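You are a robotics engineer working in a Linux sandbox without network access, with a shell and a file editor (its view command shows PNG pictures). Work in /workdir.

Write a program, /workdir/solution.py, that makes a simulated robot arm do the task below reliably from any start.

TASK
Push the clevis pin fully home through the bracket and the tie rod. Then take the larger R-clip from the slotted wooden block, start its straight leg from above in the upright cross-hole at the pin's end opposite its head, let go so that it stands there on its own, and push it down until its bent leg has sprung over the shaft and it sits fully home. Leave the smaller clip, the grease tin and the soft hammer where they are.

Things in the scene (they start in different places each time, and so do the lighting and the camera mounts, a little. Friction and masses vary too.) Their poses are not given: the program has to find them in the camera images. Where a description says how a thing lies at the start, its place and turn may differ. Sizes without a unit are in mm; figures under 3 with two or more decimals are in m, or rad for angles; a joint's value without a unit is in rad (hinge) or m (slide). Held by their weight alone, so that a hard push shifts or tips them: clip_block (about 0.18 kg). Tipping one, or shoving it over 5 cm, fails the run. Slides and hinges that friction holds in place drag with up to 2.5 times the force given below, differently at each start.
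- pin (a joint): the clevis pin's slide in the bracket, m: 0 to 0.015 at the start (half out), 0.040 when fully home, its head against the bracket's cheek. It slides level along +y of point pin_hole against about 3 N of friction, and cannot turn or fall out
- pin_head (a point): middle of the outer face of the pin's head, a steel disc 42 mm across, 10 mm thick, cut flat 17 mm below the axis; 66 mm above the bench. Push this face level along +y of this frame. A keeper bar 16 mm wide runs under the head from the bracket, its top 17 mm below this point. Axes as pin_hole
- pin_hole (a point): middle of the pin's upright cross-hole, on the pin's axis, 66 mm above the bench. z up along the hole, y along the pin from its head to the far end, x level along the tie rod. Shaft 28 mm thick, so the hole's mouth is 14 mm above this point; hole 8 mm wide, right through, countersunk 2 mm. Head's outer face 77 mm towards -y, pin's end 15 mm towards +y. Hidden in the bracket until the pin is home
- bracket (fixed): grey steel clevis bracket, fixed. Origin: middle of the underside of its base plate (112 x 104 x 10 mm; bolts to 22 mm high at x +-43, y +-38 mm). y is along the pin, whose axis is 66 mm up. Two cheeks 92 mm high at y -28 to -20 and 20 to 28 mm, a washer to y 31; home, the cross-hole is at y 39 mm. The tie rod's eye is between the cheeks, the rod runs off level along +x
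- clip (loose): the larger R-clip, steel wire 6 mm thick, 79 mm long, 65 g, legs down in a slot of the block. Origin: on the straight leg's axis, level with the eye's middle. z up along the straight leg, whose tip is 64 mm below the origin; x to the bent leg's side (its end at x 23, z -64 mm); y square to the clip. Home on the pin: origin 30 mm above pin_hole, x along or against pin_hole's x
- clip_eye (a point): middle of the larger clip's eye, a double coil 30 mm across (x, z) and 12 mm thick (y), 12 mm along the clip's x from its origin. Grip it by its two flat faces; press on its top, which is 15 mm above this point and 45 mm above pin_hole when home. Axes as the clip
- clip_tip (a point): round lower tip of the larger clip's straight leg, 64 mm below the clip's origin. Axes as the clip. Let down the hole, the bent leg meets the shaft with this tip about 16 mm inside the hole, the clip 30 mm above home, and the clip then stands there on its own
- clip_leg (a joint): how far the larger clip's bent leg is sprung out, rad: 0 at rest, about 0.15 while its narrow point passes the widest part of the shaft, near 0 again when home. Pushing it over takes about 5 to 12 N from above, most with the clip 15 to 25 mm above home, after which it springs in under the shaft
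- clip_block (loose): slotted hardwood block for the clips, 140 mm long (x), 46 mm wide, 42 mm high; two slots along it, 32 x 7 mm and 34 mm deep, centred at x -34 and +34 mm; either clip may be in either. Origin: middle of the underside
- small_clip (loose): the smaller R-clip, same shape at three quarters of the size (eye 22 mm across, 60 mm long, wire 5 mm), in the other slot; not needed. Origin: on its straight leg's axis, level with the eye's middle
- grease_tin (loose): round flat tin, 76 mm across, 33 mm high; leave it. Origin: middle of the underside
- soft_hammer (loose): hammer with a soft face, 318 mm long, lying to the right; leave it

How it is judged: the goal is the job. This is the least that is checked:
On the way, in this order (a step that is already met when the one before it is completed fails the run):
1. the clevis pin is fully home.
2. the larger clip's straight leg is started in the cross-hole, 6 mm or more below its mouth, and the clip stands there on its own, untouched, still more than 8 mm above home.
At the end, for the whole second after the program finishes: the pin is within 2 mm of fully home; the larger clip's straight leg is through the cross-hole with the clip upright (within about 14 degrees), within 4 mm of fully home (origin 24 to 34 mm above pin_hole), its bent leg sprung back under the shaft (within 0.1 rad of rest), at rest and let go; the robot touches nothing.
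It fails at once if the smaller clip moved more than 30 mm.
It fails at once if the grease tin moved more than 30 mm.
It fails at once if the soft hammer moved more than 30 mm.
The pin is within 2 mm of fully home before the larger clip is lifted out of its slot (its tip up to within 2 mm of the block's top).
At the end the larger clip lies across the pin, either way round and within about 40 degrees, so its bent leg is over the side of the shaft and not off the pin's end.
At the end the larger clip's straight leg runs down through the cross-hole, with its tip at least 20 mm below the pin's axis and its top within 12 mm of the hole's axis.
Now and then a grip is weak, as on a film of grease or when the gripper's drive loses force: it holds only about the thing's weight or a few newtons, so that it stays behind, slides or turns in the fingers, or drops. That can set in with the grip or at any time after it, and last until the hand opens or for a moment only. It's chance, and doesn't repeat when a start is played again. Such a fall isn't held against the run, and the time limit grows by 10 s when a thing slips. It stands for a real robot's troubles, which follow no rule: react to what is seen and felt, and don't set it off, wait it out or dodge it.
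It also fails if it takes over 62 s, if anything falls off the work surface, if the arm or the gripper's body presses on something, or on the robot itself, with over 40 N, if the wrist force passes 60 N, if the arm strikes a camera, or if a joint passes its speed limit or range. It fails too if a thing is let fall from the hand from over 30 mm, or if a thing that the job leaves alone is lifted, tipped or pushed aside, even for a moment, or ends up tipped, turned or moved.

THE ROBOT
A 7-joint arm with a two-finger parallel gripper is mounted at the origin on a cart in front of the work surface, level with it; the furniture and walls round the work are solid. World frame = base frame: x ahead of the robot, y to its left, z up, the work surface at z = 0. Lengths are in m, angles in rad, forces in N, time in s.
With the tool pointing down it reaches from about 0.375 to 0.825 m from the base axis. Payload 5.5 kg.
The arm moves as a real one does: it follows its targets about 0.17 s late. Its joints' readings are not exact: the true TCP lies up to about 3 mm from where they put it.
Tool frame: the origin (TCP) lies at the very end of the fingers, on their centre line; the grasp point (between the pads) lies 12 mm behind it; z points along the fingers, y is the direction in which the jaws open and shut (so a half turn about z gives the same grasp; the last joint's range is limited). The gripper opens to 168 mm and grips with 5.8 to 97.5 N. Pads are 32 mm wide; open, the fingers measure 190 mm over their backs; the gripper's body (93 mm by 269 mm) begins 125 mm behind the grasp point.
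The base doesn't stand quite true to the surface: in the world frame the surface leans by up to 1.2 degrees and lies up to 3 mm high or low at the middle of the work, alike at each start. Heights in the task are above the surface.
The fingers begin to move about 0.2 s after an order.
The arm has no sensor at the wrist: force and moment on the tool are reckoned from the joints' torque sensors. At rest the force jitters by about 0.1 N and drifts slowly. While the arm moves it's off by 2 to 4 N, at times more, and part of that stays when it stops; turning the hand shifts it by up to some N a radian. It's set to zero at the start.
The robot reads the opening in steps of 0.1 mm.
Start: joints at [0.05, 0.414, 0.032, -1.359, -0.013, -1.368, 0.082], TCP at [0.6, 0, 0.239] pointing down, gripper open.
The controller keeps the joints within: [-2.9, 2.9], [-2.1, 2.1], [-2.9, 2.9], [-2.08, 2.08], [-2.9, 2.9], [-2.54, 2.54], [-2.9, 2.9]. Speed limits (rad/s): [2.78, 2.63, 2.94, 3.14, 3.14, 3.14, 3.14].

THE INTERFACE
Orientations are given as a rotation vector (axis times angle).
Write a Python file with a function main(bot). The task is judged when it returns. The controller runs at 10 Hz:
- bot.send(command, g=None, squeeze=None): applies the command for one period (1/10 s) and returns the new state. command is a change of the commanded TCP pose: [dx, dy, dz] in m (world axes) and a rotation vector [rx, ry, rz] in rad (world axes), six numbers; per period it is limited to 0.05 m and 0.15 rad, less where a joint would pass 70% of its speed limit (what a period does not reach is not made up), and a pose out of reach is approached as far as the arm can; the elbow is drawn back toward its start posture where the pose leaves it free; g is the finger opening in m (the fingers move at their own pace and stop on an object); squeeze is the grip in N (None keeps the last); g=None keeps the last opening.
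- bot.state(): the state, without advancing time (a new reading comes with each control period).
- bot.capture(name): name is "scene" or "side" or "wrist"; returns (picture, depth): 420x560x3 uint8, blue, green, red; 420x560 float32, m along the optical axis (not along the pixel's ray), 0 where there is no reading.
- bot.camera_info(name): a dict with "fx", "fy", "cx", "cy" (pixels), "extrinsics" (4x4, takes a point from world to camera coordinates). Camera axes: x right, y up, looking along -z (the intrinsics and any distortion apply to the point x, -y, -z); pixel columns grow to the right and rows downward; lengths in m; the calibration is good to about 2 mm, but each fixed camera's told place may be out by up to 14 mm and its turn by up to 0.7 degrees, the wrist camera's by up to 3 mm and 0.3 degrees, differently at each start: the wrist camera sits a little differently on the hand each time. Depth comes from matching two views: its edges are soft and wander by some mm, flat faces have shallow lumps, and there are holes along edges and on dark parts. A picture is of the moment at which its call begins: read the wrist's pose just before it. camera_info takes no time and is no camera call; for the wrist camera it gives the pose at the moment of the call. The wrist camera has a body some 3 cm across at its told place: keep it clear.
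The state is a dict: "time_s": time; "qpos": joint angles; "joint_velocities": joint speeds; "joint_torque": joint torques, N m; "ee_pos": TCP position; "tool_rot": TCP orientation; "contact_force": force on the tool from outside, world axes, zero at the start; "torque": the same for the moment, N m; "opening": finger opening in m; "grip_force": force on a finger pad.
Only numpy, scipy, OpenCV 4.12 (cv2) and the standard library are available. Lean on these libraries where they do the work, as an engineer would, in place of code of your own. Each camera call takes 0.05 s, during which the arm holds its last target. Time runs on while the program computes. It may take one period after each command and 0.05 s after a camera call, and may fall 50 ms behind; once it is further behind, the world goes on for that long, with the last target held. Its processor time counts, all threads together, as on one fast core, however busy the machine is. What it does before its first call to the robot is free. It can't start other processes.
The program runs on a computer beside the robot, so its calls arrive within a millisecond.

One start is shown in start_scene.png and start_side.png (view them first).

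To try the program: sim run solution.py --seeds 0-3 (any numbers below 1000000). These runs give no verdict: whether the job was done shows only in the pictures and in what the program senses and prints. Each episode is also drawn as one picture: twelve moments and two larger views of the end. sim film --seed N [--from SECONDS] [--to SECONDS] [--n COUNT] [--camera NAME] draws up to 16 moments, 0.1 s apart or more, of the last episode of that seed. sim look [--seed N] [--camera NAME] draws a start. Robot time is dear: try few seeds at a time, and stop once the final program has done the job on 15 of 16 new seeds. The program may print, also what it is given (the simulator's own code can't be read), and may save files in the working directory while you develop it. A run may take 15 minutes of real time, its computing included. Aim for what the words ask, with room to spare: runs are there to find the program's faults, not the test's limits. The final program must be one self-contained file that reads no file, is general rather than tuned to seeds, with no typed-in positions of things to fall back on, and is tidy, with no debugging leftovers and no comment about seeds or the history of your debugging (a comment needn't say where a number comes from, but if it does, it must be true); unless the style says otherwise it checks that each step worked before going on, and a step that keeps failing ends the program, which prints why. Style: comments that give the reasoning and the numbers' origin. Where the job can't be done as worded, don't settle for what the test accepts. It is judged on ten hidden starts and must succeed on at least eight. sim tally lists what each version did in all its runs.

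View /workdir/start_scene.png

View /workdir/start_side.png

```bash
cd /workdir; ls -la; sim --help; nproc; python3 -c "import matplotlib; print(1)"
```

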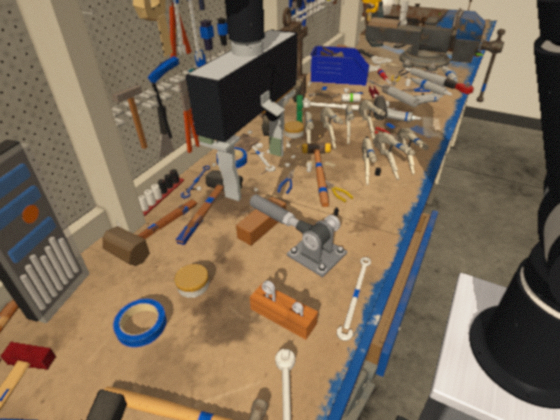

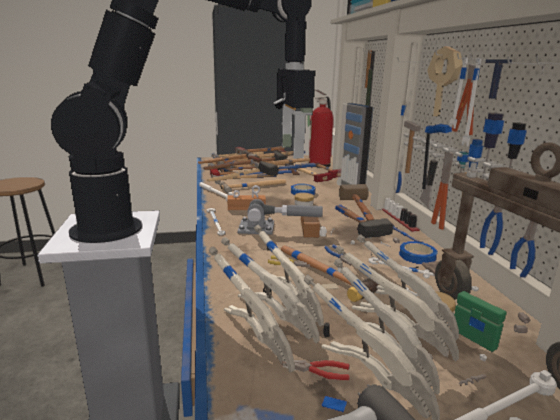

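```text
total 768
drwxr-xr-x  3 agent agent   4096 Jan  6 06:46 .
drwxr-xr-x 23 root  root    4096 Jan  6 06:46 ..
drwxr-xr-x  2 agent agent   4096 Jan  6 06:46 pics
-rw-r--r--  1 agent agent 386721 Jan  1  1970 start_scene.png
-rw-r--r--  1 agent agent 382141 Jan  1  1970 start_side.png
usage: sim [-h] {run,look,film,tally} ...

positional arguments:
  {run,look,film,tally}

options:
  -h, --help            show this help message and exit
4
Traceback (most recent call last):
  File "<string>", line 1, in <module>
    import matplotlib; print(1)
    ^^^^^^^^^^^^^^^^^
ModuleNotFoundError: No module named 'matplotlib'
```

```bash
cd /workdir; sim run --help; sim look --help; sim film --help; sim tally; python3 -c "import cv2,scipy,numpy;print(cv2.__version__,scipy.__version__,numpy.__version__)"
mkdir -p d; cat > probe.py <<'E'
import numpy as np, pickle, time
def main(bot):
    s=bot.state(); print(s)
    out={'state':s}
    for n in ['scene','side','wrist']:
        ci=bot.camera_info(n); im,d=bot.capture(n); out[n]=(im,d,ci)
        print(n,ci, np.linalg.inv(ci['extrinsics']))
    pickle.dump(out,open('d/p%d.pkl'%(time.time()*1000),'wb'))
E
sim run probe.py --seeds 0
```

```text
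usage: sim run [-h] [--seeds SEEDS] [--film] program

positional arguments:
  program

options:
  -h, --help     show this help message and exit
  --seeds SEEDS
  --film
usage: sim look [-h] [--seed SEED] [--camera CAMERA]

options:
  -h, --help       show this help message and exit
  --seed SEED
  --camera CAMERA
usage: sim film [-h] [--seed SEED] [--from START] [--to STOP] [--n N]
                [--camera CAMERA]

options:
  -h, --help       show this help message and exit
  --seed SEED
  --from START
  --to STOP
  --n N
  --camera CAMERA
no runs yet
4.12.0 1.16.1 2.3.5
seed 0: ran (1.45 s)
  peaks (forces smoothed over 0.04 s; joint_speed as a share of its limit): {'wrist_N': 0.08, 'joint_speed': 0.0}
  printed:
    {'time_s': 0.0, 'qpos': array([ 0.04949005,  0.41455223,  0.03218477, -1.35974559, -0.01312304,
           -1.36844234,  0.08153059]), 'joint_velocities': array([-0.00125318, -0.00050691, -0.00100752, -0.00054585,  0.00074454,
            0.00293496,  0.00018415]), 'joint_torque': array([-6.84639661e-01, -8.92580597e+01, -3.90028973e+00,  3.53806687e+01,
           -1.79085504e+00, -5.63763855e-03,  4.56347911e-03]), 'ee_pos': array([5.99735897e-01, 7.46470612e-05, 2.38011218e-01]), 'tool_rot': array([-3.14156046e+00, -1.09044314e-04,  1.48436888e-03]), 'contact_force': array([0., 0., 0.]), 'torque': array([-0.00265125, -0.00171493, -0.00398791]), 'grip_force': 0.0, 'opening': 0.16762}
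    scene {'fx': 397.9688210720546, 'fy': 397.9688210720546, 'cx': 279.94172298697754, 'cy': 205.75113839882292, 'extrinsics': array([[-0.90856811, -0.41719382, -0.02129097,  0.46553702],
           [ 0.25645917, -0.59729988,  0.75990891, -0.25130575],
           [-0.32974639,  0.68496874,  0.6496808 , -0.78765787],
           [ 0.        ,  0.        ,  0.        ,  1.        ]])} [[-0.90856811  0.25645917 -0.32974639  0.22769441]
     [-0.41719382 -0.59729988  0.68496874  0.58363529]
     [-0.02129097  0.75990891  0.6496808   0.71260741]
     [ 0.          0.          0.          1.        ]]
    side {'fx': 405.2840669590838, 'fy': 405.2840669590838, 'cx': 284.21882347156003, 'cy': 207.84434517356425, 'extrinsics': array([[ 0.96951457, -0.2430281 , -0.03128651, -0.57537374],
           [ 0.10338645,  0.289956  ,  0.95143931, -0.10158998],
           [-0.22215477, -0.92566887,  0.30624238, -1.28590401],
           [ 0.        ,  0.        ,  0.        ,  1.        ]])} [[ 0.96951457  0.10338645 -0.22215477  0.28266653]
     [-0.2430281   0.289956   -0.92566887 -1.30069668]
     [-0.03128651  0.95143931  0.30624238  0.47245357]
     [ 0.          0.          0.          1.        ]]
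    wrist {'fx': 316.03315073934766, 'fy': 316.03315073934766, 'cx': 277.1224822212882, 'cy': 212.98758028876205, 'extrinsics': array([[ 8.55793062e-04, -9.99999594e-01, -2.81832717e-04,
            -2.16840642e-02],
           [ 9.71330683e-01,  8.98258720e-04, -2.37730726e-01,
            -5.51394804e-01],
           [ 2.37730883e-01, -7.03044600e-05,  9.71331057e-01,
            -6.24584279e-01],
           [ 0.00000000e+00,  0.00000000e+00,  0.00000000e+00,
             1.00000000e+00]])} [[ 8.55793062e-04  9.71330683e-01  2.37730883e-01  6.84088220e-01]
     [-9.99999594e-01  8.98258720e-04 -7.03044600e-05 -2.12326712e-02]
     [-2.81832717e-04 -2.37730726e-01  9.71331057e-01  4.75588510e-01]
     [ 0.00000000e+00  0.00000000e+00  0.00000000e+00  1.00000000e+00]]
1 run
```

```bash
cd /workdir; for s in 1 2 3 4 5 6 7 8; do sim look --seed $s --camera scene; done; sim look --seed 1 --camera wrist; ls pics
cat > v.py <<'E'
import pickle,glob,cv2,numpy as np
o=pickle.load(open(sorted(glob.glob('d/p*.pkl'))[-1],'rb'))
rows=[]
for n in ['scene','wrist']:
    im,d,ci=o[n]
    lo,hi=np.percentile(d[d>0],[2,90])
    dv=cv2.applyColorMap((np.clip((d-lo)/(hi-lo),0,1)*255).astype('uint8'),cv2.COLORMAP_TURBO); dv[d==0]=0
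    rows.append(np.hstack([im,dv]))
cv2.imwrite('v.png',cv2.resize(np.vstack(rows),None,fx=1.6,fy=1.6))
E
python3 v.py
```

View /workdir/v.png

```text
picture: /workdir/pics/look_1.png
picture: /workdir/pics/look_2.png
picture: /workdir/pics/look_3.png
picture: /workdir/pics/look_4.png
picture: /workdir/pics/look_5.png
picture: /workdir/pics/look_6.png
picture: /workdir/pics/look_7.png
picture: /workdir/pics/look_8.png
picture: /workdir/pics/look_9.png
look_1.png
look_2.png
look_3.png
look_4.png
look_5.png
look_6.png
look_7.png
look_8.png
look_9.png
```

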